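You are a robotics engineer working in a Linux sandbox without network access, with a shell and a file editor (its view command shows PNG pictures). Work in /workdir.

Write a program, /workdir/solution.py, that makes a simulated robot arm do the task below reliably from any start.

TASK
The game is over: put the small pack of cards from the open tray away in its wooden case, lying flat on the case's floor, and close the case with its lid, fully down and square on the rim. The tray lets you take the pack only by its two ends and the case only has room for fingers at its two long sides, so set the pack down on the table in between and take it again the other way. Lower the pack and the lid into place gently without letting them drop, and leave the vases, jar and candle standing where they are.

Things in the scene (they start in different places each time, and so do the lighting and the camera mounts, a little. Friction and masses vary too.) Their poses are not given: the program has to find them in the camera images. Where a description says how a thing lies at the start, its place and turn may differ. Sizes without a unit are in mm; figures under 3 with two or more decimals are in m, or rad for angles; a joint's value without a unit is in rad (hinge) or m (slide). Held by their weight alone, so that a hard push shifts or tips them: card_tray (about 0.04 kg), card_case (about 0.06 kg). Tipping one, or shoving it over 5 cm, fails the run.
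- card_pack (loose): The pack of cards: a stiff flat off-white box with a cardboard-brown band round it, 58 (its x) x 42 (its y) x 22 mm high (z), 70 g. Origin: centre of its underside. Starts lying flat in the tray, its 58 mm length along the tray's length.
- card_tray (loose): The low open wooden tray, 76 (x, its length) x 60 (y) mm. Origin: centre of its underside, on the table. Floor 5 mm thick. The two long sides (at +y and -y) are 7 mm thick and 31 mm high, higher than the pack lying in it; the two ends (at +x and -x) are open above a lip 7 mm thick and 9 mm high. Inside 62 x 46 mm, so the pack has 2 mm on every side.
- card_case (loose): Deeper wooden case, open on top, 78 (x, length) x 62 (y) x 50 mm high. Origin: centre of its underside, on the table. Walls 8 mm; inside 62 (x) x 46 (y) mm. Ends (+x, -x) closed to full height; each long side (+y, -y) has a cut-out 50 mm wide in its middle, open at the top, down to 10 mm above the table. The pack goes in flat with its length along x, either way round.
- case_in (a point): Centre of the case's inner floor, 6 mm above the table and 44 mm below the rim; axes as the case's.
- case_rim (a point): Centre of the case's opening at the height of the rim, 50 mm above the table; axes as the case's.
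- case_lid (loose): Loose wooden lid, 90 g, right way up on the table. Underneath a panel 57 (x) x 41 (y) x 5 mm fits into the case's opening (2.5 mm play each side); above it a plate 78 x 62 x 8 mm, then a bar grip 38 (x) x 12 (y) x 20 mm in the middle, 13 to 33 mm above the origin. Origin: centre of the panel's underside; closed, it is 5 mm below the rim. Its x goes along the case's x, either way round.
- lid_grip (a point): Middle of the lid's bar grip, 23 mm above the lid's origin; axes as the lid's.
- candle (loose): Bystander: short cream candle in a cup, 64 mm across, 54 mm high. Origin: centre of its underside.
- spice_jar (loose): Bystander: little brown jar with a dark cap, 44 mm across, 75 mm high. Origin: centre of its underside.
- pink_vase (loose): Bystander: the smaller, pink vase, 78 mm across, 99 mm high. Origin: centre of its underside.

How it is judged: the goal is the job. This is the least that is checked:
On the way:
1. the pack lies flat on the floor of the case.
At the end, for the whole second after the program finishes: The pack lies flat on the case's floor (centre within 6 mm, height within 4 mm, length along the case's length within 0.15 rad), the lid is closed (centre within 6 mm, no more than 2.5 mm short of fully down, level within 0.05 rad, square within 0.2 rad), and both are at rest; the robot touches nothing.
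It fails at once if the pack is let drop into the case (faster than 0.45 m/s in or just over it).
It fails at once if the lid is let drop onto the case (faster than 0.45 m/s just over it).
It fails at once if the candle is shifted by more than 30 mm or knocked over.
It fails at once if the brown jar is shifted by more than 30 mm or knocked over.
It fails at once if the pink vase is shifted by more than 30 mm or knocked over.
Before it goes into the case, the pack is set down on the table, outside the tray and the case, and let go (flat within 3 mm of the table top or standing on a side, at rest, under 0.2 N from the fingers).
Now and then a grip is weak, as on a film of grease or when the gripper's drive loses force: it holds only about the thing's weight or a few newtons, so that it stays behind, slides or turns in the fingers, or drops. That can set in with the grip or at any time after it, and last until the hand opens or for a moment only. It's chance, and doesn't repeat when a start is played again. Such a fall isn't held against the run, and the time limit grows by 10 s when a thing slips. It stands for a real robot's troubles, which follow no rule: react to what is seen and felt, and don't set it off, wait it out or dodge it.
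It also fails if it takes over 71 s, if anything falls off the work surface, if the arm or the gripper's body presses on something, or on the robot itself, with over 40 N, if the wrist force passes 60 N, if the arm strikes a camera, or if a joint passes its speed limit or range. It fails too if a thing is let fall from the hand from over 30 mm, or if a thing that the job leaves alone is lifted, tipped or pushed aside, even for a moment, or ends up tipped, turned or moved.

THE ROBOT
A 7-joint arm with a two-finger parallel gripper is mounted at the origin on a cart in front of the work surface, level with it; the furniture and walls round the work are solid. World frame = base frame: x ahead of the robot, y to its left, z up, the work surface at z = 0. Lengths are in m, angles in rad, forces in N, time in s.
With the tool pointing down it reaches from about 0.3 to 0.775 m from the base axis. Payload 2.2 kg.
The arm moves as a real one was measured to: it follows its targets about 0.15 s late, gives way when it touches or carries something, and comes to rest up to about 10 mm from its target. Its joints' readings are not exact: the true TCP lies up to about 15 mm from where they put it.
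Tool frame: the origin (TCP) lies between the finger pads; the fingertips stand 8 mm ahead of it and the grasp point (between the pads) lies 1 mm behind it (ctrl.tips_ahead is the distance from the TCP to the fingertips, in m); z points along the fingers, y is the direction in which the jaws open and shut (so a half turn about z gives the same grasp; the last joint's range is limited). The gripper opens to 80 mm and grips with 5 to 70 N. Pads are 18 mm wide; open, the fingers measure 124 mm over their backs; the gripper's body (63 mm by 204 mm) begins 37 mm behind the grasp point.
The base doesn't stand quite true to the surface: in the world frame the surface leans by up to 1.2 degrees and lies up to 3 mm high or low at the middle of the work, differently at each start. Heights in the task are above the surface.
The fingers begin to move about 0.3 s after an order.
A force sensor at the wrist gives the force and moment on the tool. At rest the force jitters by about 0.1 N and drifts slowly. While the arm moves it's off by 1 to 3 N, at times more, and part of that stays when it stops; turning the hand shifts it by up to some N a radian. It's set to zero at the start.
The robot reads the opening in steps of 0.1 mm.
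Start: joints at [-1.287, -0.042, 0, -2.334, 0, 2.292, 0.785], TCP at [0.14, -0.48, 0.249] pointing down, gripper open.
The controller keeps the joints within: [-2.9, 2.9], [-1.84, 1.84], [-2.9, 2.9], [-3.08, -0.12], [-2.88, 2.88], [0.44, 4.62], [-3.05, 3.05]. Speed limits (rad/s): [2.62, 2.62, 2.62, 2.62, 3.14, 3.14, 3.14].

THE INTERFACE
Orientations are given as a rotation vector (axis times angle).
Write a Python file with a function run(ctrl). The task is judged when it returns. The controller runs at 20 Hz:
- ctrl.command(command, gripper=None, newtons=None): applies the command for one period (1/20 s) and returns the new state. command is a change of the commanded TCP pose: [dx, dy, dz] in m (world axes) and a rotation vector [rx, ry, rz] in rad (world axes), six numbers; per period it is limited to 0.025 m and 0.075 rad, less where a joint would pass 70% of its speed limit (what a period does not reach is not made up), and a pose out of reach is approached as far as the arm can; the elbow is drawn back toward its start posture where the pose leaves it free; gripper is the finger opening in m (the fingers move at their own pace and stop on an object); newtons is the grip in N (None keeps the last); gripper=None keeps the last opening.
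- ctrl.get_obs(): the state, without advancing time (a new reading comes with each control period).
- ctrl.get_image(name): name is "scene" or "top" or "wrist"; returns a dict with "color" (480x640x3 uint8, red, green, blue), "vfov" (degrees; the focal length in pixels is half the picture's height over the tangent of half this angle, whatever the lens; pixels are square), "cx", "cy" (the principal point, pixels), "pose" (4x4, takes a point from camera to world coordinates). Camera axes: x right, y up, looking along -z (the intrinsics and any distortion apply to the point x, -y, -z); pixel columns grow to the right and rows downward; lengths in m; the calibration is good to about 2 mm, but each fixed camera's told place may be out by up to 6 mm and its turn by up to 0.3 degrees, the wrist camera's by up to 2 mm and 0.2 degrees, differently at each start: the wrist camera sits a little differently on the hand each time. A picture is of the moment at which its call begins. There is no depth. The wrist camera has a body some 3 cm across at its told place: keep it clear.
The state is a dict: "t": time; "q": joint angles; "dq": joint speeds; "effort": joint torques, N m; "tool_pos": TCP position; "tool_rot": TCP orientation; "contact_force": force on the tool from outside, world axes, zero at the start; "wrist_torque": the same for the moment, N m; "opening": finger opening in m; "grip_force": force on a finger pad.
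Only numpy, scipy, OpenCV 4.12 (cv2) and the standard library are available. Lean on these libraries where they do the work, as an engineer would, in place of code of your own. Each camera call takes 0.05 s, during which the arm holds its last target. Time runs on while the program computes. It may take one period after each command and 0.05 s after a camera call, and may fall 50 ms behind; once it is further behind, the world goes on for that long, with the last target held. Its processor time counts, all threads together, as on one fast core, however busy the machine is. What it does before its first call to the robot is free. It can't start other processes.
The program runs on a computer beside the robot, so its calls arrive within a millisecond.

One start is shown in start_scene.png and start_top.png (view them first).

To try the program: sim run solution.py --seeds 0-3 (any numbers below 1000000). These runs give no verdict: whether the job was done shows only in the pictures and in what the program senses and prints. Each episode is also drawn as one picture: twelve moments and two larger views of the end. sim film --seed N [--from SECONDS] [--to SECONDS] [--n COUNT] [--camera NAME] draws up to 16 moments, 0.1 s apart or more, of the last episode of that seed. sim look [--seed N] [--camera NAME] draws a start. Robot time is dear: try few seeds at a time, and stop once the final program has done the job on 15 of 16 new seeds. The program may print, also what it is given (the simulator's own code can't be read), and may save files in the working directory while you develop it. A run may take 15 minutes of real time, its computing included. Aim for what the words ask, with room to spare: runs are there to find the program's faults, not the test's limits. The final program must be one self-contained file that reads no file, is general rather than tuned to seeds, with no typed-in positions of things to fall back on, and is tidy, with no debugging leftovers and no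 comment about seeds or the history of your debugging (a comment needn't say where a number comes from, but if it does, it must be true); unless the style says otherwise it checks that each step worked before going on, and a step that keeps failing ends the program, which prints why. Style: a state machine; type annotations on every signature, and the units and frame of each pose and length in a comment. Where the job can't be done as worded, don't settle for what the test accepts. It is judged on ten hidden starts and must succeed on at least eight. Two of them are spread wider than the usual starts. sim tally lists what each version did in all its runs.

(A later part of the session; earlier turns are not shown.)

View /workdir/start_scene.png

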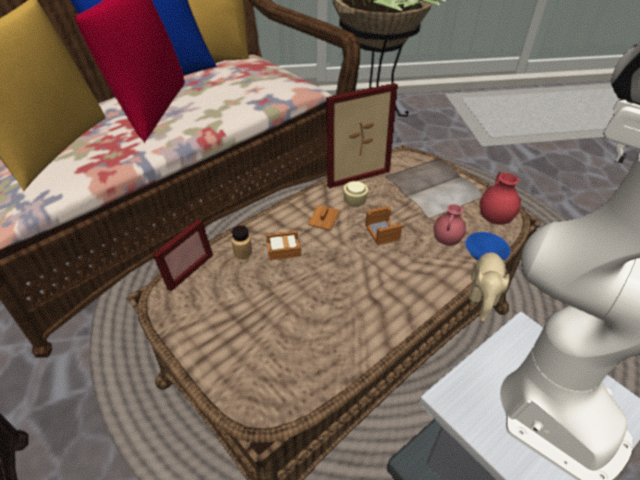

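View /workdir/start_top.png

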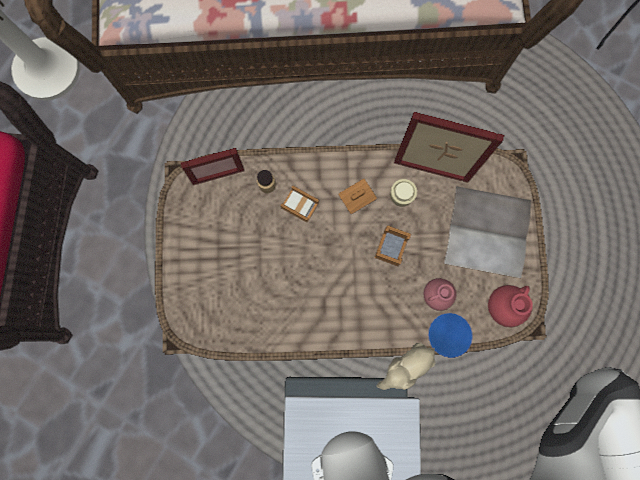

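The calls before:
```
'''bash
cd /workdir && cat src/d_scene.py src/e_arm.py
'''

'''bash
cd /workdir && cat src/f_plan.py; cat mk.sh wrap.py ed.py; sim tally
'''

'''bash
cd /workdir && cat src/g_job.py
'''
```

```text
# ------------------------------------------------------------------------ survey and clearance

WORK_CENTRE = np.array([sum(REACH) / 2, 0.0, 0.0])  # m, world: the middle of the reach ahead
WORK_RADIUS = 0.42  # m searched around it
HALF_TURN = np.radians(np.arange(0, 180, 15))
FULL_TURN = np.radians(np.arange(0, 360, 15))  # the pack's band is off centre

# Standard deviations of a guessed pose: shifts (m) and turns (rad), world axes.
SURVEYED = np.array([8 * MM, 8 * MM, 0.1 * MM, 0.001, 0.001, 0.15])  # flat at z = 0
ROUGH = np.array([8 * MM, 8 * MM, 8 * MM, 0.02, 0.02, 0.1])  # on the table, not yet seen close
NUDGED = np.array([3 * MM, 3 * MM, 1.5 * MM, 0.005, 0.005, 0.04])  # measured, perhaps since pushed
RESTING = np.array([3 * MM, 3 * MM, 0.3 * MM, 0.003, 0.003, 0.08])  # on a measured floor
SETTLED = np.array([4 * MM, 4 * MM, 4 * MM, 0.05, 0.05, 0.08])  # just let go of
IN_HAND = np.array([2 * MM, 2 * MM, 2 * MM, 0.02, 0.02, 0.04])
LOOSE = np.array([8 * MM, 8 * MM, 12 * MM, 0.25, 0.25, 0.25])  # fallen


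def locate(view: View, group: Sequence[Body]) -> tuple[list[Body], float]:
    """Find a group anywhere in the work area of a fixed camera's picture; also gives a score."""
    turns = HALF_TURN if len(group) == 1 else FULL_TURN
    group, _ = search(view, group, [], WORK_RADIUS, turns, 4 * MM)
    group, score = search(view, group, [], 0.02, np.radians(np.arange(-16, 17, 4)))
    fit = fit_outline(view, group[0], group[1:], SURVEYED, (3, 3))
    correction = fit.body.pose @ np.linalg.inv(group[0].pose)
    return [Body(body.shape, correction @ body.pose) for body in group], score


def find_disc(view: View, likeness: Array, radius: float, height: float) -> Array:
    """Centre (m, world x and y) of the disc of `radius` (m), at z = `height` (m), in a mask."""
    pitch = 2.5 * MM
    grid = level_grid(WORK_CENTRE + height * UP, round(WORK_RADIUS / pitch), pitch)
    rings = np.linalg.norm(level_grid(np.zeros(3), round(1.4 * radius / pitch), pitch), axis=-1)
    template = np.select([rings < radius, rings < 1.4 * radius], [1.0, -1.0])
    match = cv2.filter2D(sample(likeness, view.project(grid)), -1, template)
    match[np.linalg.norm(grid[..., :2], axis=-1) > REACH[1] + 0.08] = -np.inf
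    match[grid[..., 0] < REACH[0] + 0.03] = -np.inf
    return grid[np.unravel_index(match.argmax(), match.shape)][:2]


def find_bystanders(view: View) -> Array:
    """Everything else that stands on the table, as upright cylinders: x, y, radius, top (m)."""
    cream = ramp(view.brightness, 0.1, 0.3) * ramp(view.greenness, 0.0, 0.025) \
        * ramp(view.warmth, 0.1, 0.0)
    dark = ramp(view.brightness, -0.4, -0.65) * ramp(view.warmth, 0.15, 0.05) \
        * ramp(view.greenness, -0.25, -0.18)
    red = ramp(view.greenness, -0.1, -0.16) * ramp(view.warmth, -0.25, -0.15)
    candle = find_disc(view, cream, 0.032, 0.05)
    jar = find_disc(view, dark, 0.020, 0.072)
    vase = find_disc(view, red, 0.039, 0.035)
    cylinders = [(*candle, 0.032, 0.054), (*jar, 0.022, 0.075),
                 (*vase, 0.039, 0.05), (*vase, 0.033, 0.085), (*vase, 0.022, 0.099)]
    # The other red things, picture frames and the big vase, are taken to be tall.
    mask = cv2.morphologyEx((red > 0.5).astype(np.uint8), cv2.MORPH_OPEN, np.ones((3, 3)))
    for contour in cv2.findContours(mask, cv2.RETR_EXTERNAL, cv2.CHAIN_APPROX_NONE)[0]:
        for x, y, _ in view.on_plane(contour[::5, 0], 0.02):
            apart = min(np.hypot(x - vase[0], y - vase[1]) - 0.055,
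                        np.hypot(x - jar[0], y - jar[1]) - 0.03)
            if apart > 0 and REACH[0] < x and np.hypot(x, y) < REACH[1] + 0.1 and len(contour) > 30:
                cylinders.append((x, y, 0.005, 0.2))
    return np.array(cylinders)


def find_free_spots(view: View) -> Array:
    """The roomiest places on the bare table in easy reach: x, y (m, world), room around (m)."""
    pitch = 2.5 * MM
    grid = level_grid(WORK_CENTRE, round(WORK_RADIUS / pitch), pitch)
    warmth, greenness, brightness = (
        np.abs(cv2.blur(sample(channel, view.project(grid)), (3, 3)))
        for channel in (view.warmth, view.greenness, view.brightness))
    covered = ((warmth > 0.1) | (greenness > 0.045) | (brightness > 0.6)).astype(np.uint8)
    covered = cv2.morphologyEx(covered, cv2.MORPH_OPEN, np.ones((3, 3)))
    room = cv2.distanceTransform(1 - covered, cv2.DIST_L2, 5) * pitch
    spots = np.dstack([grid[..., :2], room])[::8, ::8].reshape(-1, 3)
    spots = spots[(spots[:, 0] > REACH[0] + 0.09) & (np.hypot(*spots[:, :2].T) < REACH[1] - 0.1)]
    return spots[np.argsort(-spots[:, 2])[:200]]


def as_cylinders(body: Body, level: float) -> Array:
    """Upright cylinders that cover a body: x, y, radius, top above the table at `level` (m)."""
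    top = body.corners[:, 2].max() - level
    size = body.shape.high.max(0) - body.shape.low.min(0)
    spots = body.shape.centre + size / 4 * [(1, 1, 0), (1, -1, 0), (-1, 1, 0), (-1, -1, 0)]
    return np.array([(x, y, np.hypot(*size[:2]) / 4, top) for x, y, _ in transform(body.pose, spots)])


def hand_parts(opening: float) -> Array:
    """The hand from below (m, tool frame): centre x and y, half sizes, underside above the TCP."""
    return np.array([
        (0.0, 0.0, 0.011, opening / 2 + 0.022, -0.008),  # fingers
        (0.0, 0.0, 0.022, 0.103, 0.038),  # ends of the gripper's body
        (0.0, 0.0, 0.032, 0.070, 0.040),  # its middle
        (0.069, 0.009, 0.018, 0.018, 0.065),  # wrist camera
        (0.0, 0.0, 0.055, 0.055, 0.100)])  # wrist


def gaps(places: Array, cylinders: Array, parts: Array) -> tuple[Array, Array]:
    """Level and upright gaps (m) from each hand part to each cylinder: [place, part, cylinder].

    A place is the TCP's x and y (m, world), its height above the table (m) and the tool's yaw.
    """
    x, y, height, yaw = (places[:, k, None, None] for k in range(4))
    dx, dy = cylinders[:, 0] - x, cylinders[:, 1] - y
    along = np.abs(dx * np.cos(yaw) + dy * np.sin(yaw) - parts[:, 0:1]) - parts[:, 2:3]
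    across = np.abs(dx * np.sin(yaw) - dy * np.cos(yaw) - parts[:, 1:2]) - parts[:, 3:4]
    level = (np.hypot(np.maximum(along, 0), np.maximum(across, 0))
             + np.minimum(np.maximum(along, across), 0) - cylinders[:, 2])
    return level, height + parts[:, 4:5] - cylinders[:, 3]


def crowding(places: Array, cylinders: Array, parts: Array) -> Array:
    """For each place, a cost that is 0 with 25 mm of room, 1 on touching and more beyond."""
    level, upright = gaps(places, cylinders, parts)
    room = np.maximum(level, 2 * upright).min(2)
    return ((np.maximum(0.025 - room, 0) / 0.025) ** 2).sum(1)


# --------------------------------------------------------------------------------------- arm

class StepFailed(Exception):
    """A step did not work; the message says why."""


class Slipped(StepFailed):
    """The thing being carried has left the fingers."""


PERIOD = 0.05  # s
STEP_LIMITS = (0.024, 0.072)  # m and rad that may be ordered in a period
LAG_DECAY = 0.78  # share of the motion ordered but not yet made that outlasts a period
SERVO_GAIN = np.array([0.2, 0.2, 0.2, 0.13, 0.13, 0.13])  # per period: position, orientation
# The arm acts as springs and dampers in its joints and at its flange, with dry friction in the
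# joints. The figures are rounded from a fit to its recorded motion.
JOINT_STIFFNESS = np.diag([45, 32, 60, 24, 28, 31, 9])  # N m/rad
FLANGE_STIFFNESS = np.diag([650] * 3 + [15] * 3)  # N/m, N m/rad
JOINT_DAMPING = np.diag([3, 6, 3.4, 5.5, 3.4, 2.5, 1.45])  # N m s/rad
FLANGE_DAMPING = np.diag([19] * 3 + [1.9] * 3)  # N s/m, N m s/rad
FRICTION = np.array([0.2, 1.45, 0.1, 0.6, 0.7, 0.95, 0.35])  # N m
REVERSAL = 0.002  # rad of a joint's motion over which its friction builds up
EVEN_LAG = 0.1  # s of damping lag left in, the same for every joint
FLANGE_SETBACK = 0.09  # m behind the TCP at which the flange's spring acts
WIDE_OPEN = 0.08  # m between the fingers
GRIP_FORCE = 30.0  # N
BUMP_FORCE = 15.0  # N that stop any move
WRIST_RANGE = 2.8  # rad used of the last joint's range
# Modified Denavit-Hartenberg rows: link length (m), link offset (m), twist (rad).
LINKS = ((0.0, 0.333, 0.0), (0.0, 0.0, -np.pi / 2), (0.0, 0.316, np.pi / 2),
         (0.0825, 0.0, np.pi / 2), (-0.0825, 0.384, -np.pi / 2), (0.0, 0.0, np.pi / 2),
         (0.088, 0.0, np.pi / 2))
LINK_POSES = [make_pose((a, 0, 0), (twist, 0, 0)) @ make_pose((0, 0, d)) for a, d, twist in LINKS]


def jacobians(joints: Array, points: Sequence[Array]) -> list[Array]:
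    """For points on the hand (m, world), their motion (m and rad, world axes) per joint rad."""
    frame, axes, origins = np.eye(4), [], []
    for link, angle in zip(LINK_POSES, joints):
        frame = frame @ link @ make_pose((0, 0, 0), angle * UP)
        axes.append(frame[:3, 2])
        origins.append(frame[:3, 3])
    return [np.hstack([np.cross(axes, point - np.array(origins)), axes]).T for point in points]


def wrist_angle(hand: Array) -> float:
    """The last joint's angle (rad) for a tool pose that points down."""
    return wrap(np.arctan2(hand[1, 3], hand[0, 3]) + np.pi / 4 - yaw_of(hand))


def turn_between(start: Array, goal: Array) -> float:
    """Change of yaw (rad) between two tool poses, going the way the last joint can."""
    bearings = np.arctan2([start[1, 3], goal[1, 3]], [start[0, 3], goal[0, 3]])
    return float(bearings[1] - bearings[0] - wrist_angle(goal) + wrist_angle(start))


def profile(cruise: float, ramp_time: float) -> Array:
    """Progress, period by period, of a move worth `cruise` s at full speed, with soft ends (s)."""
    speeds = np.convolve(np.ones(max(1, int(np.ceil(cruise / PERIOD)))),
                         np.hanning(round(ramp_time / PERIOD) + 2)[1:-1])
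    return np.cumsum(speeds) / speeds.sum()


def blend(start: Array, goal: Array, progress: float) -> Array:
    """The tool pose a fraction `progress` of the way between two others, on an arc round the base."""
    turn = turn_between(start, goal)
    rest = difference(goal, displaced(start, np.array([0, 0, 0, 0, 0, turn])))
    swing = np.array([0, 0, 0, 0, 0, turn * progress])
    pose = displaced(displaced(start, swing), rest * progress)
    first, last = complex(*start[:2, 3]), complex(*goal[:2, 3])
    place = first * (last / first) ** progress
    pose[:2, 3] = place.real, place.imag
    return pose


class Arm:
    """Makes the measured tool pose follow a reference, despite lag and joint friction."""

    def __init__(self, ctrl: Any) -> None:
        self.ctrl = ctrl
        self.obs = ctrl.get_obs()
        self.reference = self.pose  # tool pose, world
        self.mount = np.linalg.inv(self.pose) @ ctrl.get_image("wrist")["pose"]  # tool frame
        self.under_way = np.zeros(6)  # ordered but not yet made: m and rad, world axes
        self.owed = np.zeros(6)  # what the step limits held back: m and rad, world axes
        self.direction = np.zeros(7)  # of each joint's last motion, -1 to 1
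        self.lead = np.zeros(7)  # rad by which the joints' targets lead the reference
        self.jaw_target = WIDE_OPEN  # m
        self.held_width: float | None = None  # m between the fingers while they carry a thing
        self.last_held = self.pose  # tool pose, world, when the grip was last felt
        self.forces = deque([self.obs["contact_force"]], maxlen=16)  # N, world axes

    @property
    def pose(self) -> Array:
        """Measured tool pose, world."""
        return make_pose(self.obs["tool_pos"], self.obs["tool_rot"])

    @property
    def bumped(self) -> bool:
        """Whether something pushes hard on the tool."""
        return bool(np.linalg.norm(self.forces[-1]) > BUMP_FORCE)

    def touches(self) -> bool:
        """Whether the tool is being pushed up, compared with the force sensor's recent level.

        A thing in a weak grip slides in the fingers, so a small but lasting push counts too.
        """
        upward = np.array(self.forces)[:, 2]
        upward -= np.median(upward)
        if self.held_width is None:
            return bool(upward[-1] > 5.0)
        return bool(upward[-1] > 3.0 or upward[-3:].min() > 1.2)

    @property
    def grip_is_weak(self) -> bool:
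        """Whether the fingers press with much less than the force asked for."""
        return self.obs["grip_force"] < GRIP_FORCE / 3

    def look(self) -> tuple[View, Array]:
        """A wrist picture and the tool pose (world) at which it was taken."""
        image = self.ctrl.get_image("wrist")
        hand = image["pose"] @ np.linalg.inv(self.mount)
        return View(image, Body(gripper_shape(self.ctrl.get_obs()["opening"]), hand)), hand

    def feed_forward(self, motion: Array) -> Array:
        """Extra order that overcomes friction and damping for a motion (m and rad, world axes)."""
        tcp = self.obs["tool_pos"]
        tool, flange = jacobians(self.obs["q"], [tcp, tcp - FLANGE_SETBACK * self.pose[:3, 2]])
        speeds = np.linalg.pinv(tool) @ motion / PERIOD  # rad/s
        self.direction = np.clip(self.direction + speeds * PERIOD / REVERSAL, -1, 1)
        stiffness = JOINT_STIFFNESS + flange.T @ FLANGE_STIFFNESS @ flange
        damping = JOINT_DAMPING + flange.T @ FLANGE_DAMPING @ flange
        lead = np.linalg.solve(stiffness, FRICTION * self.direction + damping @ speeds)
        lead -= EVEN_LAG * speeds
        change, self.lead = lead - self.lead, lead
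        return tool @ change

    def step(self, reference: Array, servo: bool, assist: bool = True) -> None:
        """Advance one period to a new reference tool pose (world).

        `servo` makes up tracking error, and `assist` adds the feed-forward.
        """
        obs = self.ctrl.get_obs()
        self.under_way *= LAG_DECAY ** round((obs["t"] - self.obs["t"]) / PERIOD)
        self.obs = obs
        motion = difference(reference, self.reference)
        self.owed += self.feed_forward(motion if assist else np.zeros(6))
        if servo:
            motion += SERVO_GAIN * (difference(self.reference, self.pose) - self.under_way)
        self.owed += motion
        order = self.owed / max(1.0, *np.linalg.norm(self.owed.reshape(2, 3), axis=1) / STEP_LIMITS)
        self.owed -= order
        self.obs = self.ctrl.command(order, self.jaw_target, GRIP_FORCE)
        self.under_way = LAG_DECAY * self.under_way + motion
        self.reference = reference
        self.forces.append(self.obs["contact_force"])
        if self.held_width is not None:
            if self.obs["opening"] < self.held_width - 4 * MM:
                self.held_width = None
                raise Slipped("it slipped out of the fingers")
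            self.last_held = self.pose

    def halt(self) -> None:
        """Take back the motion that is still under way."""
        self.step(displaced(self.reference, -self.under_way), servo=False, assist=False)

    def follow(self, path: Sequence[Array], servo: bool) -> None:
        """Run through tool poses (world), one a period; a bump stops the move."""
        for pose in path:
            heading = pose[:3, 3] - self.reference[:3, 3]
            self.step(pose, servo)
            if self.bumped and self.forces[-1] @ heading < 0:
                self.halt()
                raise StepFailed("the hand bumped into something")

    def settle(self, tolerance: float, patience: float = 1.0) -> None:
        """Wait up to `patience` s for the TCP to rest within `tolerance` (m) of the reference."""
        for _ in range(round(patience / PERIOD)):
            before = self.obs["tool_pos"]
            self.step(self.reference, servo=True)
            error = np.linalg.norm(self.reference[:3, 3] - self.obs["tool_pos"])
            if error < tolerance and np.linalg.norm(self.obs["tool_pos"] - before) < 0.4 * MM:
                return

    def move(self, goal: Array, speed: float) -> None:
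        """Short, accurate, straight move to a tool pose (world) at `speed` (m/s)."""
        start, step = self.reference, difference(goal, self.reference)
        cruise = max(np.linalg.norm(step[:3]) / speed, np.linalg.norm(step[3:]) / 0.6)
        self.follow([displaced(start, step * s) for s in profile(cruise, 0.3)], servo=True)

    def travel(self, goal: Array, height: float, speed: float) -> None:
        """Up to TCP z = `height` (m), across at `speed` (m/s) and down to a tool pose (world)."""
        start = self.reference
        rise, fall = max(height - start[2, 3], 0.0), max(height - goal[2, 3], 0.0)
        first, last = raised(start, rise), raised(goal, fall)
        angle = max(abs(turn_between(start, goal)), np.linalg.norm(difference(goal, start)[3:]),
                    0.7 * abs(wrist_angle(goal) - wrist_angle(start)))
        way = np.array([blend(first, last, s)[:3, 3] for s in np.linspace(0, 1, 5)])
        length = 4 * np.linalg.norm(np.diff(way, axis=0), axis=1).max()
        across = profile(max(length / speed, angle / 1.2), 0.5)
        up, down = profile(rise / 0.2, 0.3), profile(fall / 0.15, 0.3)
        overlap = 4  # periods by which one leg runs into the next
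        lead = len(up) - overlap if rise > 2 * MM else 0
        tail = len(down) - overlap if fall > 2 * MM else 0
        count = lead + len(across) + tail
        up = np.concatenate([up, np.ones(count - len(up))])
        down = np.concatenate([np.zeros(count - len(down)), down])
        across = np.concatenate([np.zeros(lead), across, np.ones(tail)])
        self.follow([raised(blend(first, last, a), (u - 1) * rise - d * fall)
                     for u, a, d in zip(up, across, down)], servo=False)
        self.settle(3 * MM)

    def lower(self, goal: Array, speed: float, overshoot: float = 0.0,
              gate: float | None = None, play: float = 0.8 * MM) -> float:
        """Line up over a tool pose (world) and sink at `speed` (m/s), creeping at the end.

        Stops on touching, or else `overshoot` (m) below the goal. Near the height `gate` (m above
        the goal) it slows until centred to within `play` (m). Returns how high (m) it ended.
        """
        height = self.reference[2, 3] - goal[2, 3]
        aside = difference(self.reference, raised(goal, height))
        lining_up = iter(profile(max(np.linalg.norm(aside[:3]) / 0.04,
                                     np.linalg.norm(aside[3:]) / 0.3), 0.3))
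        rate, patience = 0.0, 20  # m/s; periods allowed for catching up at the end
        while self.obs["tool_pos"][2] - goal[2, 3] > 0.5 * MM - overshoot and patience:
            progress = next(lining_up, 1.0)
            limit = min(speed, 0.014 + 2.5 * max(height - min(overshoot, 5 * MM), 0))
            if gate is not None and height > gate - MM:
                off_centre = np.linalg.norm(self.obs["tool_pos"][:2] - goal[:2, 3])
                if off_centre > play and height < gate + 7 * MM:
                    limit = 0.005
                elif progress < 1.0:
                    limit = min(limit, max(0.012, speed / 2))
            rate = min(limit, rate + 0.2 * speed)
            height = max(height - rate * PERIOD, -overshoot - MM)
            patience -= height < -overshoot
            self.step(displaced(raised(goal, height), aside * (1 - progress)), servo=True)
            if self.touches() or self.bumped:
                break
        self.halt()
        return self.obs["tool_pos"][2] - goal[2, 3]

    def grip(self, width: float) -> None:
        """Close the fingers on a thing `width` (m) across."""
        self.jaw_target = 0.0
        openings = deque(maxlen=3)
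        for count in range(40):
            self.step(self.reference, servo=False)
            openings.append(self.obs["opening"])
            if count >= 9 and np.ptp(openings) < 0.3 * MM:
                break
        if abs(self.obs["opening"] - width) > 4 * MM:
            raise StepFailed(f"the fingers closed to {self.obs['opening'] / MM:.0f} mm, "
                             f"not {width / MM:.0f} mm")
        self.held_width = self.obs["opening"]

    def unload(self) -> None:
        """Stop pressing down on whatever the tool rests on."""
        depth = max(self.obs["tool_pos"][2] - self.reference[2, 3], 0.0)
        for _ in range(4):
            self.step(raised(self.reference, depth / 4), servo=False)

    def open(self, opening: float) -> None:
        """Bring the fingers to `opening` (m) and wait for them."""
        self.jaw_target, self.held_width = opening, None
        for _ in range(30):
            if abs(self.ctrl.get_obs()["opening"] - opening) < 3 * MM:
                return
            self.step(self.reference, servo=False)
        raise StepFailed("the fingers did not open")
```

```text
# ------------------------------------------------------------------------------------ grasps

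@dataclass(frozen=True)
class Grasp:
    """A way to take the pack, or the lid by its bar."""
    axis: int  # the thing's axis along which the jaws close
    side: int  # +1 or -1: which way round the hand is
    slide: float  # m from the middle to the TCP, along the tool's x
    lift: float  # m from the middle to the TCP, against the tool's z

    def width(self, shape: Shape) -> float:
        """Distance (m) between the fingers when they hold it."""
        return float(GRIP_BLOCK[shape][1][self.axis])

    def opening(self, shape: Shape) -> float:
        """Distance (m) between the fingers as they come and go."""
        return self.width(shape) + 16 * MM

    def hand(self, body: Body) -> Array:
        """Tool pose (world): leaning with the body, but only a little."""
        jaws = self.side * body.pose[:3, self.axis]
        down = unit(jaws[2] * jaws - UP)
        lean = -body.pose[:3, 2] - down
        if tilt_of(body.pose) < 0.7:
            down = unit(down + lean * 0.25 / max(np.linalg.norm(lean), 0.25))
        pose = np.eye(4)
        pose[:3, :3] = np.column_stack([np.cross(jaws, down), jaws, down])
        pose[:3, 3] = transform(body.pose, GRIP_BLOCK[body.shape][0])
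        return pose @ make_pose((self.slide, 0.0, -self.lift))


# The block the fingers take: its middle and its size (m, the thing's frame).
GRIP_BLOCK = {PACK: (np.array([0, 0, 11]) * MM, np.array([58, 42, 22]) * MM),
              LID: (np.array([0, 0, 23]) * MM, np.array([38, 12, 20]) * MM)}


def grasp_options(shape: Shape, axes: Sequence[int]) -> list[tuple[Grasp, float]]:
    """Grasps across the given axes, each with a cost that favours central, deep ones."""
    # For each axis: its cost, and the slides (mm) that the tray or the case leaves room for.
    ways = ({0: (0.0, (0, -7, 7)), 1: (0.0, (0, -6, 6, -11, 11)), 2: (3.0, (0,))} if shape is PACK
            else {0: (0.45, (0,)), 1: (0.0, (0,))})
    deep = 6 * MM if shape is PACK else 3 * MM
    return [(Grasp(axis, side, slide * MM, deep + higher * MM),
             ways[axis][0] + 0.04 * abs(slide) + 0.05 * higher)
            for axis in axes for side, slide, higher in itertools.product((1, -1), ways[axis][1], (0, 3))]


def obstruction(hand: Array, width: float, opening: float, others: Sequence[Body]) -> int:
    """How many test points of the gripper, closing from `opening` to `width` (m), hit `others`."""
    reaches = [side * y for side in (-1, 1) for y in np.linspace(width / 2, opening / 2 + 0.012, 5)]
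    points = [*itertools.product((-0.01, 0, 0.01), reaches, (0.008, -0.004, -0.016)),
              *itertools.product((-0.02, 0.02), np.linspace(-0.1, 0.1, 11), (-0.038,))]
    world = transform(hand, np.array(points))
    hits = 0
    for body in others:
        local = transform(np.linalg.inv(body.pose), world)[:, None]
        hits += ((local > body.shape.low - MM) & (local < body.shape.high + MM)).all(2).any(1).sum()
    return int(hits)


def face_up(body: Body) -> Body:
    """The same body, described so that the pack's z axis does not point down."""
    if body.shape is PACK and body.pose[2, 2] < 0:
        return Body(PACK, body.pose @ make_pose(2 * PACK.centre * UP, (np.pi, 0, 0)))
    return body


def turned(body: Body, rotvec: Sequence[float]) -> Body:
    """A body turned about its middle by a rotation vector (rad, its own axes)."""
    centre = body.shape.centre
    return Body(body.shape, body.pose @ make_pose(centre, rotvec) @ make_pose(-centre))


def merit(fit: Fit) -> float:
    """Confirmed outline points less unconfirmed ones; ranks rival fits of one body."""
    return fit.count * (2 - 1 / fit.support) if fit.count else -np.inf


def find_fallen(view: View, shape: Shape, near: Array, radius: float,
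                others: Sequence[Body]) -> Fit:
    """Find a thing lying any way, perhaps on the others, within `radius` (m) of `near` (m, world)."""
    turns = FULL_TURN if shape is PACK else HALF_TURN
    (flat,), _ = search(view, [Body(shape, make_pose(near))], others, radius, turns, 3 * MM)
    plain = fit_outline(view, flat, others, ROUGH)
    if plain.support > 0.9 and plain.count > 70 and abs(plain.body.pose[2, 3] - near[2]) < 0.012:
        return plain
    # Each way of lying (a turn, rad, the thing's axes) with the leans tried on top of it.
    sizes = (0.35, 0.75) if shape is PACK else (0.2, 0.45)
    leans = [sign * size * axis for sign in (-1, 1) for size in sizes for axis in np.eye(3)[:2]]
    attitudes = [(np.zeros(3), leans)]
    if shape is PACK:
        attitudes += [((np.pi / 2, 0, 0), []), ((0, np.pi / 2, 0), []), ((0, -np.pi / 2, 0), [])]
    fits, sight = [plain], view.eye - flat.centre
    for (attitude, leans), height in itertools.product(attitudes, (0.005, 0.025, 0.045)):
        guess = turned(flat, attitude)
        rise = near[2] + height - guess.corners[:, 2].min()
        guess.pose = make_pose(sight * rise / sight[2]) @ guess.pose
        (guess,), _ = search(view, [guess], others, 0.036, turns[::1 if leans else 2], 3 * MM)
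        fits += [fit_outline(view, turned(guess, lean), others, LOOSE, (12, 6))
                 for lean in [np.zeros(3), *leans]]

    def worth(fit: Fit) -> float:
        sunk = fit.body.corners[:, 2].min() < near[2] - 0.012
        return -np.inf if sunk else explained_area(view, fit.body, others) * fit.support

    finalists = sorted(fits, key=worth)[-5:]
    return max((fit_outline(view, fit.body, others, LOOSE, (8, 4, 3)) for fit in finalists), key=worth)


cat src/*.py > solution.py; cat solution.py wrap.py > dev.py


# ===== development wrapper
import pickle, time, traceback
_run=run; _fit=fit_outline; REC=dict(L=[],I=[],F=[])
np.set_printoptions(precision=1,suppress=True,linewidth=170)
QUIET=True
def fit_outline(view,guess,others,spread,spans=(10,5,3)):
    f=_fit(view,guess,others,spread,spans)
    REC['F'].append((len(REC['I'])-1,guess.shape.name,guess.pose,f.body.pose,[(o.shape.name,o.pose) for o in others],f.support,f.count,spread,spans))
    if spread is not LOOSE and spread is not SURVEYED and (not QUIET or f.support<.85):
        d=difference(f.body.pose,guess.pose); print('            fit',len(REC['I'])-1,guess.shape.name,d[:3]*1e3,np.degrees(d[3:]),'%.2f'%f.support,f.count)
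    return f
_lower=Arm.lower
def lower(self,goal,*a,**k):
    gate=k.get('gate',-1); n=len(REC['L']); r=_lower(self,goal,*a,**k); L=REC['L'][n:]
    P=np.array([l['tool_pos']-goal[:3,3] for l in L]); m=P[:,2]<(gate+.001 if gate>0 else .012)
    print('            lower: end %.1f  %.1fs  maxlat %.1f  rot %s'%(r*1e3,len(L)*.05,np.hypot(*P[m,:2].T).max(initial=0)*1e3,np.degrees(difference(goal,self.pose)[3:])),'F',np.array([l['contact_force'][2] for l in L[-4:]]))
    return r
Arm.lower=lower
_seated=Job.is_seated
def is_seated(self,shape):
    e=np.linalg.inv(self.seat(shape).pose)@self.things[shape].pose
    print('            seat',shape.name,e[:3,3]*1e3,'tilt %.1f yaw %.1f'%(np.degrees(tilt_of(e)),np.degrees(wrap(yaw_of(e),np.pi)))); return _seated(self,shape)
Job.is_seated=is_seated
_pick=Job.pick
def pick(self,g):
    print('            grasp',g,'yaw %.0f'%np.degrees(yaw_of(self.arm.reference)),'crowd %.2f'%crowding(self.place(g.hand(self.things[self.subject]))[None],self.bystanders,hand_parts(self.opening))[0]); _pick(self,g)
Job.pick=pick
class Spy:
    def __init__(s,c): s.c=c
    def get_obs(s): return s.c.get_obs()
    def get_image(s,n):
        im=s.c.get_image(n); REC['I'].append((n,im,s.c.get_obs())); return im
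    def command(s,c,g=None,n=None):
        c,g,n=inject(c,g,n); o=s.c.command(c,g,n); REC['L'].append(dict(o,cmd=c,g=g,ref=JOB.arm.reference)); return o
def inject(c,g,n): return c,g,n
def run(ctrl):
    global JOB
    cv2.setNumThreads(1)
    try:
        JOB=Job(Spy(ctrl)); JOB.run()
        a=JOB.arm; a.travel(hand_pose((.3,-.45,.3),yaw_of(a.reference)-.8),.26,.45)
        A=REC['I'][1][1]; B=ctrl.get_image('top'); REC['end']=B; va,vb=View(A),View(B); out=[]
        cyl=find_bystanders(va)[:3]; gray=lambda im:cv2.cvtColor(im['color'],cv2.COLOR_RGB2GRAY).astype(np.float32)
        for x,y,r,h in cyl:
            u,v=va.project(np.array([x,y,h])).astype(int); k=int(r*420)+2
            try: W=cv2.findTransformECC(gray(A)[v-k:v+k,u-k:u+k],gray(B)[v-k:v+k,u-k:u+k],np.eye(2,3,dtype=np.float32),cv2.MOTION_TRANSLATION)[1]; out.append(np.hypot(*W[:,2])*2.4)
            except cv2.error: out.append(99)
        st=make_pose(WORK_CENTRE); f=lambda v,g:locate(v,g)[0][0].pose
        print('   moved: candle jar vase',np.array(out),'tray',np.linalg.norm(f(va,[Body(TRAY,st),Body(PACK,raised(st,.005))])[:2,3]-_fit(vb,Body(TRAY,f(va,[Body(TRAY,st),Body(PACK,raised(st,.005))])),[],SURVEYED,(5,3)).body.pose[:2,3]).round(4)*1e3)
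    finally:
        fn='data/r_%d.pkl'%(time.time_ns()//1000%10**10); pickle.dump(REC,open(fn,'wb')); print(fn,'weak at',[round(b['t'],1) for a,b in zip(REC['L'],REC['L'][1:]) if a['grip_force']>20>=b['grip_force'] and b['g']==0])
def edit(fn,*pairs):
    s=open(fn).read()
    for a,b in pairs:
        assert a in s,(fn,a)
        s=s.replace(a,b)
    open(fn,'w').write(s)
def cut(fn,a,b,new):
    s=open(fn).read();i=s.index(a);j=s.index(b,i) if b else len(s);open(fn,'w').write(s[:i]+new+s[j:])
versions 1-3: 14 runs
version 4, probe3.py: 1 runs, on seeds 1; peak wrist force 2 N, highest fall 0 mm, largest shift of a thing to be left alone 0 mm
version 5, dev.py: 1 runs, on seeds 0; peak wrist force 5 N, highest fall 0 mm, largest shift of a thing to be left alone 0 mm
version 6, dev.py: 4 runs, on seeds 1-4; peak wrist force 21 N, highest fall 0 mm, largest shift of a thing to be left alone 1 mm
version 7, inj_B.py: 1 runs, on seeds 5; peak wrist force 3 N, highest fall 13 mm, largest shift of a thing to be left alone 3 mm
version 8, inj_C.py: 1 runs, on seeds 6; peak wrist force 6 N, highest fall 10 mm, largest shift of a thing to be left alone 2 mm
version 9, inj_F.py: 1 runs, on seeds 7; peak wrist force 12 N, highest fall 19 mm, largest shift of a thing to be left alone 1 mm
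version 10, inj_H.py: 1 runs, on seeds 9; peak wrist force 6 N, highest fall 23 mm, largest shift of a thing to be left alone 0 mm
version 11, inj_G.py: 1 runs, on seeds 8; peak wrist force 4 N, highest fall 0 mm, largest shift of a thing to be left alone 0 mm
version 12, inj_D.py: 1 runs, on seeds 10; peak wrist force 7 N, highest fall 10 mm, largest shift of a thing to be left alone 0 mm
version 13, inj_F.py: 1 runs, on seeds 7; peak wrist force 6 N, highest fall 14 mm, largest shift of a thing to be left alone 1 mm
version 14, dev.py: 4 runs, on seeds 27,33,40,52; peak wrist force 6 N, highest fall 0 mm, largest shift of a thing to be left alone 2 mm
version 15, dev.py: 4 runs, on seeds 40,52,100-101; peak wrist force 8 N, highest fall 0 mm, largest shift of a thing to be left alone 1 mm
The program as it stands hasn't run.
```

```text
# ----------------------------------------------------------------------------- state machine

class State(Enum):
    SURVEY = auto()
    LIFT_PACK_OUT = auto()
    SET_DOWN = auto()
    TAKE_PACK_BY_SIDES = auto()
    INSERT_PACK = auto()
    CHECK_PACK = auto()
    TAKE_LID = auto()
    CLOSE_CASE = auto()
    CHECK_LID = auto()
    FIND_AGAIN = auto()
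    DONE = auto()


MAX_VISITS = 6  # to any one state
LOOK_HEIGHT = 0.085  # m from the table to the TCP for a close look
SEARCH_HEIGHT = 0.16  # m from the table to the TCP for finding a lost thing


class Job:
    """One method per state; each checks its own result and returns the next state."""

    def __init__(self, ctrl: Any) -> None:
        self.ctrl = ctrl
        self.arm = Arm(ctrl)
        self.things: dict[Shape, Body] = {}
        self.unmeasured = {TRAY, PACK, CASE, LID}  # seen by the top camera only
        self.bystanders = np.empty((0, 4))  # cylinders: x, y (m, world), radius, height (m)
        self.spots = np.empty((0, 3))  # places on the table: x, y (m, world), room around (m)
        self.level = 0.0  # m, world z of the table where it was last measured
        self.subject = PACK  # the thing being worked on
        self.hold: Array | None = None  # its pose in the tool frame, while it is carried
        self.opening = WIDE_OPEN  # m to which the fingers open to let it go
        self.vain_searches = 0  # in a row; each makes the next one wider

    def run(self) -> None:
        steps: dict[State, Callable[[], State]] = {
            State.SURVEY: self.survey, State.LIFT_PACK_OUT: self.lift_pack_out,
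            State.SET_DOWN: self.set_down, State.TAKE_PACK_BY_SIDES: self.take_pack_by_sides,
            State.INSERT_PACK: self.insert_pack, State.CHECK_PACK: self.check_pack,
            State.TAKE_LID: self.take_lid, State.CLOSE_CASE: self.close_case,
            State.CHECK_LID: self.check_lid, State.FIND_AGAIN: self.find_again}
        state, visits, trouble = State.SURVEY, Counter(), "no fault was noticed"
        while state is not State.DONE:
            visits[state] += 1
            if visits[state] > MAX_VISITS:
                print(f"Giving up: {state.name} was tried {MAX_VISITS} times. Last trouble: {trouble}.")
                return
            print(f"{self.ctrl.get_obs()['t']:5.1f} s  {state.name}")
            try:
                state = steps[state]()
            except StepFailed as failure:
                trouble = f"{self.subject.name}: {failure}"
                print(f"         {trouble}")
                state = self.after_failure(state)
        print(f"{self.ctrl.get_obs()['t']:5.1f} s  Done: the pack is in the case and the lid is closed.")

    def after_failure(self, state: State) -> State:
        """Where to go on after a step has failed."""
        if state is State.SURVEY:
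            return state
        if self.arm.held_width is not None:
            return state if state is State.SET_DOWN else State.SET_DOWN
        if self.hold is not None:
            self.things[self.subject] = Body(self.subject, self.arm.last_held @ self.hold)
            self.hold = None
        return State.FIND_AGAIN

    # States

    def survey(self) -> State:
        """Find everything in the top camera's picture."""
        view = View(self.ctrl.get_image("top"))
        start = make_pose(WORK_CENTRE)
        for group in ([Body(TRAY, start), Body(PACK, raised(start, TRAY_FLOOR))],
                      [Body(CASE, start)], [Body(LID, start)]):
            group, score = locate(view, group)
            if score < 0.35:
                raise StepFailed(f"the top camera does not show the {group[0].shape.name}")
            self.things.update({body.shape: body for body in group})
        self.bystanders = find_bystanders(view)
        self.spots = find_free_spots(view)
        return State.LIFT_PACK_OUT

    def lift_pack_out(self) -> State:
        """Take the pack whichever way it can be had: out of the tray, that is by its ends."""
        grasp = self.choose_grasp(self.things[PACK], grasp_options(PACK, (0, 1, 2)))
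        view = self.approach(grasp)
        if TRAY in self.unmeasured and PACK in self.unmeasured:
            self.measure(view, TRAY, riders=[PACK])
            self.refine(view, PACK, RESTING)
        else:
            self.refine(view, PACK, LOOSE)
            if self.is_seated(PACK):
                return State.CHECK_PACK
        self.pick(grasp)
        return State.SET_DOWN

    def set_down(self) -> State:
        """Put the carried thing on a free part of the table, flat, and let go."""
        goal = self.choose_resting_place()
        self.travel(raised(goal, 0.025))
        self.measure_hold(*self.arm.look())
        goal = self.resting_hand(goal[:2, 3], yaw_of(goal))
        self.arm.lower(goal, speed=0.03, overshoot=12 * MM)
        self.release()
        if self.subject is LID:
            return State.TAKE_LID
        return State.TAKE_PACK_BY_SIDES if tilt_of(self.things[PACK].pose) < 0.2 else State.FIND_AGAIN

    def take_pack_by_sides(self) -> State:
        """Check that the pack lies flat on the table and take it as the case needs."""
        plan = self.insertion_grasp()
        options = [(replace(plan, side=side), 0.0) for side in (1, -1)]
        grasp = self.choose_grasp(self.things[PACK], options, then=plan.hand(self.seat(PACK)))
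        self.measure(self.approach(grasp, 0.06), PACK)
        if not self.pack_is_on_table():
            raise StepFailed("it does not lie flat on the table")
        self.pick(grasp)
        return State.INSERT_PACK

    def insert_pack(self) -> State:
        """Lower the pack on to the case's floor and let go."""
        # Deep in the case only the floor can stop it: early, if it has slid in the fingers.
        self.put_in_case(entry=CASE_RIM - CASE_FLOOR, speed=0.024, stand_off=0.0,
                         near_enough=0.014)
        return State.CHECK_PACK

    def check_pack(self) -> State:
        view = self.inspect_case()
        self.refine(view, PACK, SETTLED)
        if not self.is_seated(PACK):
            raise StepFailed("it does not lie flat on the case's floor")
        return State.TAKE_LID

    def take_lid(self) -> State:
        self.subject = LID
        grasp = self.choose_grasp(self.things[LID], grasp_options(LID, (0, 1)))
        view = self.approach(grasp)
        if LID in self.unmeasured:
            self.measure(view, LID)
        else:
            self.refine(view, LID, SETTLED if tilt_of(self.things[LID].pose) < 0.1 else LOOSE)
            if self.is_seated(LID):
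                return State.CHECK_LID
        self.pick(grasp)
        return State.CLOSE_CASE

    def close_case(self) -> State:
        """Lower the lid on to the rim and let go."""
        # Standing off shows the lid's edge against the pack instead of against more wood.
        self.put_in_case(entry=CASE_RIM - LID_CLOSED, speed=0.016, stand_off=0.012,
                         near_enough=0.003)
        return State.CHECK_LID

    def check_lid(self) -> State:
        view = self.inspect_case()
        self.refine(view, LID, SETTLED)
        if not self.is_seated(LID):
            raise StepFailed("it is not fully down and square on the rim")
        return State.DONE

    def find_again(self) -> State:
        """Look for the thing from above and go on from however it now lies."""
        self.arm.open(self.opening)
        self.arm.jaw_target = WIDE_OPEN
        near = np.append(self.things[self.subject].centre[:2], self.level)
        widening = 0.06 * min(self.vain_searches, 3)  # m
        self.vain_searches += 1
        self.travel(hand_pose(near + (SEARCH_HEIGHT + widening) * UP, yaw_of(self.arm.reference)))
        view, _ = self.arm.look()
        knocked = [body.shape for body in self.others(PACK, self.subject)
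                   if np.linalg.norm(body.centre[:2] - near[:2]) < 0.1]
        for shape in knocked:
            with suppress(StepFailed):
                self.remeasure(view, shape, ignore=self.subject)
        fit = find_fallen(view, self.subject, near, 0.12 + widening, self.others(self.subject))
        if not fit.good:
            raise StepFailed("it cannot be seen where it was lost")
        self.vain_searches = 0
        self.things[self.subject] = face_up(fit.body)
        self.unmeasured.discard(self.subject)
        for shape in knocked:
            with suppress(StepFailed):
                self.remeasure(view, shape)
        if self.subject is LID:
            if fit.body.pose[2, 2] < 0.7:
                raise StepFailed("it has fallen over")
            return State.CHECK_LID if self.is_seated(LID) else State.TAKE_LID
        if self.is_seated(PACK):
            return State.CHECK_PACK
        return State.TAKE_PACK_BY_SIDES if self.pack_is_on_table() else State.LIFT_PACK_OUT

    # What is where

    def others(self, *shapes: Shape | None) -> list[Body]:
        return [body for shape, body in self.things.items() if shape not in shapes]

    def seat(self, shape: Shape, turn: float = 0.0) -> Body:
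        """The pack or the lid where it belongs, turned by `turn` (rad) from the case's axes."""
        height = CASE_FLOOR if shape is PACK else LID_CLOSED
        return Body(shape, self.things[CASE].pose @ make_pose(height * UP, turn * UP))

    def is_seated(self, shape: Shape) -> bool:
        error = np.linalg.inv(self.seat(shape).pose) @ self.things[shape].pose  # the seat's frame
        height, tilt = (4 * MM, 0.1) if shape is PACK else (3 * MM, 0.045)
        return bool(np.linalg.norm(error[:2, 3]) < 5 * MM and abs(error[2, 3]) < height
                    and tilt_of(error) < tilt and abs(wrap(yaw_of(error), np.pi)) < 0.14)

    def pack_is_on_table(self) -> bool:
        """Whether the pack lies flat on the table with room for fingers at its long sides."""
        pack, grasp, others = self.things[PACK], Grasp(1, 1, 0.0, 6 * MM), self.others(PACK)
        nearest = min(np.linalg.norm((body.centre - pack.centre)[:2]) for body in others)
        return bool(tilt_of(pack.pose) < 0.12 and abs(pack.pose[2, 3] - self.level) < 0.012
                    and nearest > 0.045
                    and not obstruction(grasp.hand(pack), grasp.width(PACK), grasp.opening(PACK), others))

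    def refine(self, view: View, shape: Shape, spread: Array, ignore: Shape | None = None) -> None:
        """Correct a thing's pose, already about right, from a wrist picture."""
        fit = fit_outline(view, self.things[shape], self.others(shape, ignore), spread, (12, 6, 3))
        if not fit.good:
            raise StepFailed(f"the {shape.name} does not look as expected")
        self.things[shape] = fit.body
        self.unmeasured.discard(shape)

    def measure(self, view: View, shape: Shape, riders: Sequence[Shape] = (),
                ignore: Shape | None = None) -> None:
        """Measure a thing that stands on the table, with `riders` in it, from a wrist picture.

        Whatever only the top camera has seen is shifted along, as it shares that camera's error.
        """
        before, others = self.things[shape], self.others(shape, *riders, ignore)
        turns = np.radians([0, -6, 6]) + [[0], [np.pi]] * np.array(PACK in (shape, *riders))
        group, _ = search(view, [self.things[s] for s in (shape, *riders)], others, 0.03,
                          np.unique(turns))
        fit = fit_outline(view, group[0], [*group[1:], *others], ROUGH, (14, 7, 3))
        if not fit.good:
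            raise StepFailed(f"the {shape.name} is not where it was expected")
        correction = fit.body.pose @ np.linalg.inv(group[0].pose)
        self.things.update({body.shape: Body(body.shape, correction @ body.pose) for body in group})
        shift = fit.body.pose[:3, 3] - before.pose[:3, 3] if shape in self.unmeasured else np.zeros(3)
        shift[2] = fit.body.pose[2, 3] - self.level
        self.unmeasured -= {shape, *riders}
        for other in self.unmeasured:
            self.things[other] = Body(other, make_pose(shift) @ self.things[other].pose)
        self.bystanders[:, :2] += shift[:2]
        self.spots[:, :2] += shift[:2]
        self.level += shift[2]

    def remeasure(self, view: View, shape: Shape, ignore: Shape | None = None) -> None:
        """Measure a thing on the table that may have been knocked since it was last seen."""
        if shape not in self.unmeasured:
            with suppress(StepFailed):
                return self.refine(view, shape, NUDGED, ignore)
        self.measure(view, shape, [PACK] if shape is CASE and self.subject is LID else [], ignore)

    def measure_hold(self, view: View, hand: Array) -> bool:
        """Measure how the carried thing sits in the hand; True if it sits square and deep."""
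        shape, others = self.subject, self.others(self.subject)
        fit = fit_outline(view, Body(shape, hand @ self.hold), others, IN_HAND, (12, 6, 3))
        if fit.support < 0.75:
            # It may have slid toward the fingertips or swung about the jaws' axis.
            guesses = [hand @ make_pose(slide * UP, (0, swing, 0)) @ self.hold
                       for slide in (0.0, 5 * MM, 10 * MM)
                       for swing in (0.0, -0.2, 0.2, -0.45, 0.45, -0.8, 0.8)]
            fit = max([fit, *(fit_outline(view, Body(shape, guess), others, LOOSE, (16, 7, 3))
                              for guess in guesses)], key=merit)
        if not fit.good:
            return False
        self.things[shape] = fit.body
        self.hold = np.linalg.inv(hand) @ fit.body.pose
        middle = transform(self.hold, GRIP_BLOCK[shape][0])  # m, tool frame
        return bool(tilt_of(self.hold) < 0.14 and middle[2] < 0.0145 and abs(middle[0]) < 0.0145)

    # Choices

    def place(self, hand: Array) -> Array:
        """A tool pose as x and y (m, world), height above the table (m) and yaw (rad)."""
        return np.array([hand[0, 3], hand[1, 3], hand[2, 3] - self.level, yaw_of(hand)])

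    def cost(self, hand: Array, opening: float) -> float:
        """Cost of going to a tool pose (world): lack of room, and the turn that it takes."""
        return float(crowding(self.place(hand)[None], self.bystanders, hand_parts(opening))[0]
                     + 0.12 * abs(turn_between(self.arm.reference, hand))
                     + 20 * (abs(wrist_angle(hand)) > WRIST_RANGE))

    def choose_grasp(self, body: Body, options: Sequence[tuple[Grasp, float]],
                     then: Array | None = None) -> Grasp:
        """The cheapest grasp of a body; `then` is the tool pose (world) to be reached with it."""
        costs = {}
        for grasp, cost in options:
            if abs(body.pose[2, grasp.axis]) < 0.6:
                hand, opening = grasp.hand(body), grasp.opening(body.shape)
                hits = obstruction(hand, grasp.width(body.shape), opening, self.others(body.shape))
                costs[grasp] = (cost + self.cost(hand, opening) + 2 * min(hits, 1) + 0.3 * hits
                                + 3 * abs(body.pose[2, grasp.axis])
                                + (0 if then is None else 0.12 * abs(turn_between(hand, then))))
        if not costs:
            raise StepFailed("it lies in no way that it can be taken")
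        return min(costs, key=costs.get)

    def insertion_grasp(self) -> Grasp:
        """The grasp of the pack that leaves the hand most room at the case."""
        return self.choose_grasp(self.seat(PACK), grasp_options(PACK, (1,)))

    def resting_hand(self, spot: Array, yaw: float) -> Array:
        """Tool pose (world) at `spot` (m, world x and y) that lays the carried thing on the table.

        A thing held askew is levelled by tilting the hand, less far toward the camera's side.
        What is left of its tilt is too little for it to stay standing.
        """
        normal = self.hold[:3, 2]  # tool frame
        swing = wrap(np.arctan2(normal[0], normal[2]) + 0.35, np.pi) - 0.35
        pitch = np.clip(-swing, -0.35, 0.7) if abs(normal[1]) < 0.7 else 0.0
        hand = hand_pose((*spot, 0.0), yaw) @ make_pose((0, 0, 0), (0, pitch, 0))
        lowest = Body(self.subject, hand @ self.hold).corners[:, 2].min()
        return raised(hand, self.level - lowest)

    def choose_resting_place(self) -> Array:
        """Tool pose (world) for setting the carried thing down: roomy, and on the way to the case."""
        here, case = self.arm.reference, self.things[CASE]
        final = self.insertion_grasp().hand(self.seat(PACK)) if self.subject is PACK else here
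        by_ends = self.subject is PACK and abs(self.hold[1, 0]) > 0.7
        cylinders = np.vstack([self.bystanders, self.thing_cylinders()])
        spots = self.spots[:, :2]
        apart = np.linalg.norm(spots[:, None] - cylinders[:, :2], axis=2) - cylinders[:, 2]
        room = np.minimum(self.spots[:, 2], apart.min(1))
        base = (2 * np.linalg.norm(spots - here[:2, 3], axis=1)
                + 3 * np.linalg.norm(spots - case.centre[:2], axis=1)
                + 40 * np.maximum(0.09 - room, 0))

        def crowding_at(yaw: float) -> Array:
            places = np.column_stack([spots, np.full((len(spots), 2), (0.015, yaw))])
            wrist = wrap(np.arctan2(spots[:, 1], spots[:, 0]) + np.pi / 4 - yaw)
            return crowding(places, cylinders, hand_parts(WIDE_OPEN)) + 20 * (np.abs(wrist) > WRIST_RANGE)

        crowded = [crowding_at(yaw_of(final) + quarters * np.pi / 2) for quarters in range(4)]
        choices = []
        for quarters in range(4):
            crosswise = quarters % 2 != by_ends  # it would lie across the case's direction
            regrasp = np.minimum(crowded[1], crowded[3]) if crosswise else crowded[0]
            costs = base + crowded[quarters] + regrasp
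            hand = self.resting_hand(spots[costs.argmin()], yaw_of(final) + quarters * np.pi / 2)
            turning = abs(turn_between(here, hand)) + abs(turn_between(hand, final)) + np.pi * crosswise
            # Pointing the fingers away from the base straightens the wrist, which is singular.
            outward = max(hand[:2, 2] @ unit(hand[:2, 3]) - 0.2, 0.0)
            choices.append((costs.min() + 0.15 * turning + 3 * outward, hand))
        return min(choices, key=lambda choice: choice[0])[1]

    def thing_cylinders(self) -> Array:
        """Cylinders that cover the tray, the case, the pack and the lid, unless it is carried."""
        carried = self.subject if self.hold is not None else None
        return np.vstack([as_cylinders(body, self.level) for body in self.others(carried)])

    # Actions

    def travel(self, goal: Array) -> None:
        """Go to a tool pose (world), just high enough to clear everything on the way."""
        start = self.arm.reference
        parts = hand_parts(max(self.arm.obs["opening"], self.arm.jaw_target))
        if self.hold is not None:
            corners = transform(self.hold, self.subject.corners)  # m, tool frame
            low, high = corners.min(0), corners.max(0)
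            parts = np.vstack([parts, [*(low + high)[:2] / 2, *(high - low)[:2] / 2, -high[2]]])
        places = np.array([self.place(blend(start, goal, s)) for s in np.linspace(0, 1, 30)])
        places[:, 2] = 0.0
        level, upright = gaps(places, np.vstack([self.bystanders, self.thing_cylinders()]), parts)
        # What the hand is close to at either end counts only if the way leads closer still.
        margin = np.clip(np.minimum(level[0], level[-1]) - 3 * MM, 4 * MM, 0.025)
        needed = np.max(-upright[level < margin], initial=-parts[:, 4].min()) + 0.018
        self.arm.travel(goal, self.level + needed, 0.4 if self.hold is None else 0.28)

    def approach(self, grasp: Grasp, height: float = LOOK_HEIGHT) -> View:
        """Hover over the subject, the TCP at least `height` (m) above the table, and look."""
        body = self.things[self.subject]
        hand = grasp.hand(body)
        self.arm.jaw_target = WIDE_OPEN
        z = max(self.level + height, body.corners[:, 2].max() + 0.035)
        self.travel(hand_pose((*hand[:2, 3], z), yaw_of(hand)))
        self.arm.jaw_target = self.opening = grasp.opening(self.subject)
        return self.arm.look()[0]

    def pick(self, grasp: Grasp) -> None:
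        """Go down to the subject, grip it, lift it and check that it has come along."""
        body = self.things[self.subject]
        hand = min((replace(grasp, side=side).hand(body) for side in (1, -1)),
                   key=lambda pose: abs(wrap(yaw_of(pose) - yaw_of(self.arm.reference))))
        short = self.arm.lower(hand, speed=0.06, gate=0.016, play=3 * MM)
        if short > 4 * MM:
            raise StepFailed(f"the hand was stopped {short / MM:.0f} mm short of it")
        self.arm.grip(grasp.width(self.subject))
        self.hold = np.linalg.inv(self.arm.pose) @ body.pose
        self.hold[1, 3] -= transform(self.hold, GRIP_BLOCK[self.subject][0])[1]
        self.arm.move(raised(self.arm.reference, 0.03), 0.06)
        if not self.measure_hold(*self.arm.look()):
            raise StepFailed("it does not sit square in the fingers")
        if self.arm.grip_is_weak:
            self.arm.lower(hand, speed=0.03)
            self.release()
            raise StepFailed("the grip is too weak to carry it, so it was put back")

    def release(self) -> None:
        """Let go of the carried thing and draw the fingers up clear of it."""
        self.things[self.subject] = face_up(Body(self.subject, self.arm.pose @ self.hold))
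        self.hold, self.arm.held_width, self.arm.jaw_target = None, None, self.opening
        self.arm.unload()
        self.arm.open(self.opening)
        self.arm.move(raised(self.arm.reference, 0.022), 0.1)

    def put_in_case(self, entry: float, speed: float, stand_off: float, near_enough: float) -> None:
        """Bring the carried thing to its seat in the case and let go.

        It meets the rim `entry` (m) above its seat and goes in at `speed` (m/s). The case is first
        measured with the thing a little above the rim and `stand_off` (m) back along the tool's x.
        If it is stopped more than `near_enough` (m) above its seat, it is raised and tried again.
        """
        def seated_hand(turn: float) -> Array:
            return self.seat(self.subject, turn).pose @ np.linalg.inv(self.hold)

        turn = min((0.0, np.pi), key=lambda angle: self.cost(seated_hand(angle), self.opening))
        for _ in range(3):
            self.travel(raised(seated_hand(turn), entry + 0.02) @ make_pose((-stand_off, 0, 0)))
            view, hand = self.arm.look()
            self.things[self.subject] = Body(self.subject, hand @ self.hold)
            if self.subject is PACK:
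                self.measure(view, CASE)
            if not self.measure_hold(view, hand):
                raise StepFailed("it has shifted in the fingers")
            self.remeasure(view, CASE)
            short = self.arm.lower(seated_hand(turn), speed, overshoot=3 * MM, gate=entry)
            if short < near_enough:
                self.release()
                return
            print(f"         {self.subject.name}: caught {short / MM:.1f} mm above its seat")
        raise StepFailed("it keeps catching on the case")

    def inspect_case(self) -> View:
        """Look at the case from just above, with the hand empty, and measure it again."""
        above = self.things[self.subject].corners[:, 2].max() + 0.025
        position = (*self.things[CASE].centre[:2], max(self.level + LOOK_HEIGHT, above))
        self.travel(hand_pose(position, yaw_of(self.arm.reference)))
        view, _ = self.arm.look()
        self.remeasure(view, CASE)
        return view


def run(ctrl: Any) -> None:
    """Entry point: do the job with the given robot controller."""
    cv2.setNumThreads(1)
    Job(ctrl).run()
```

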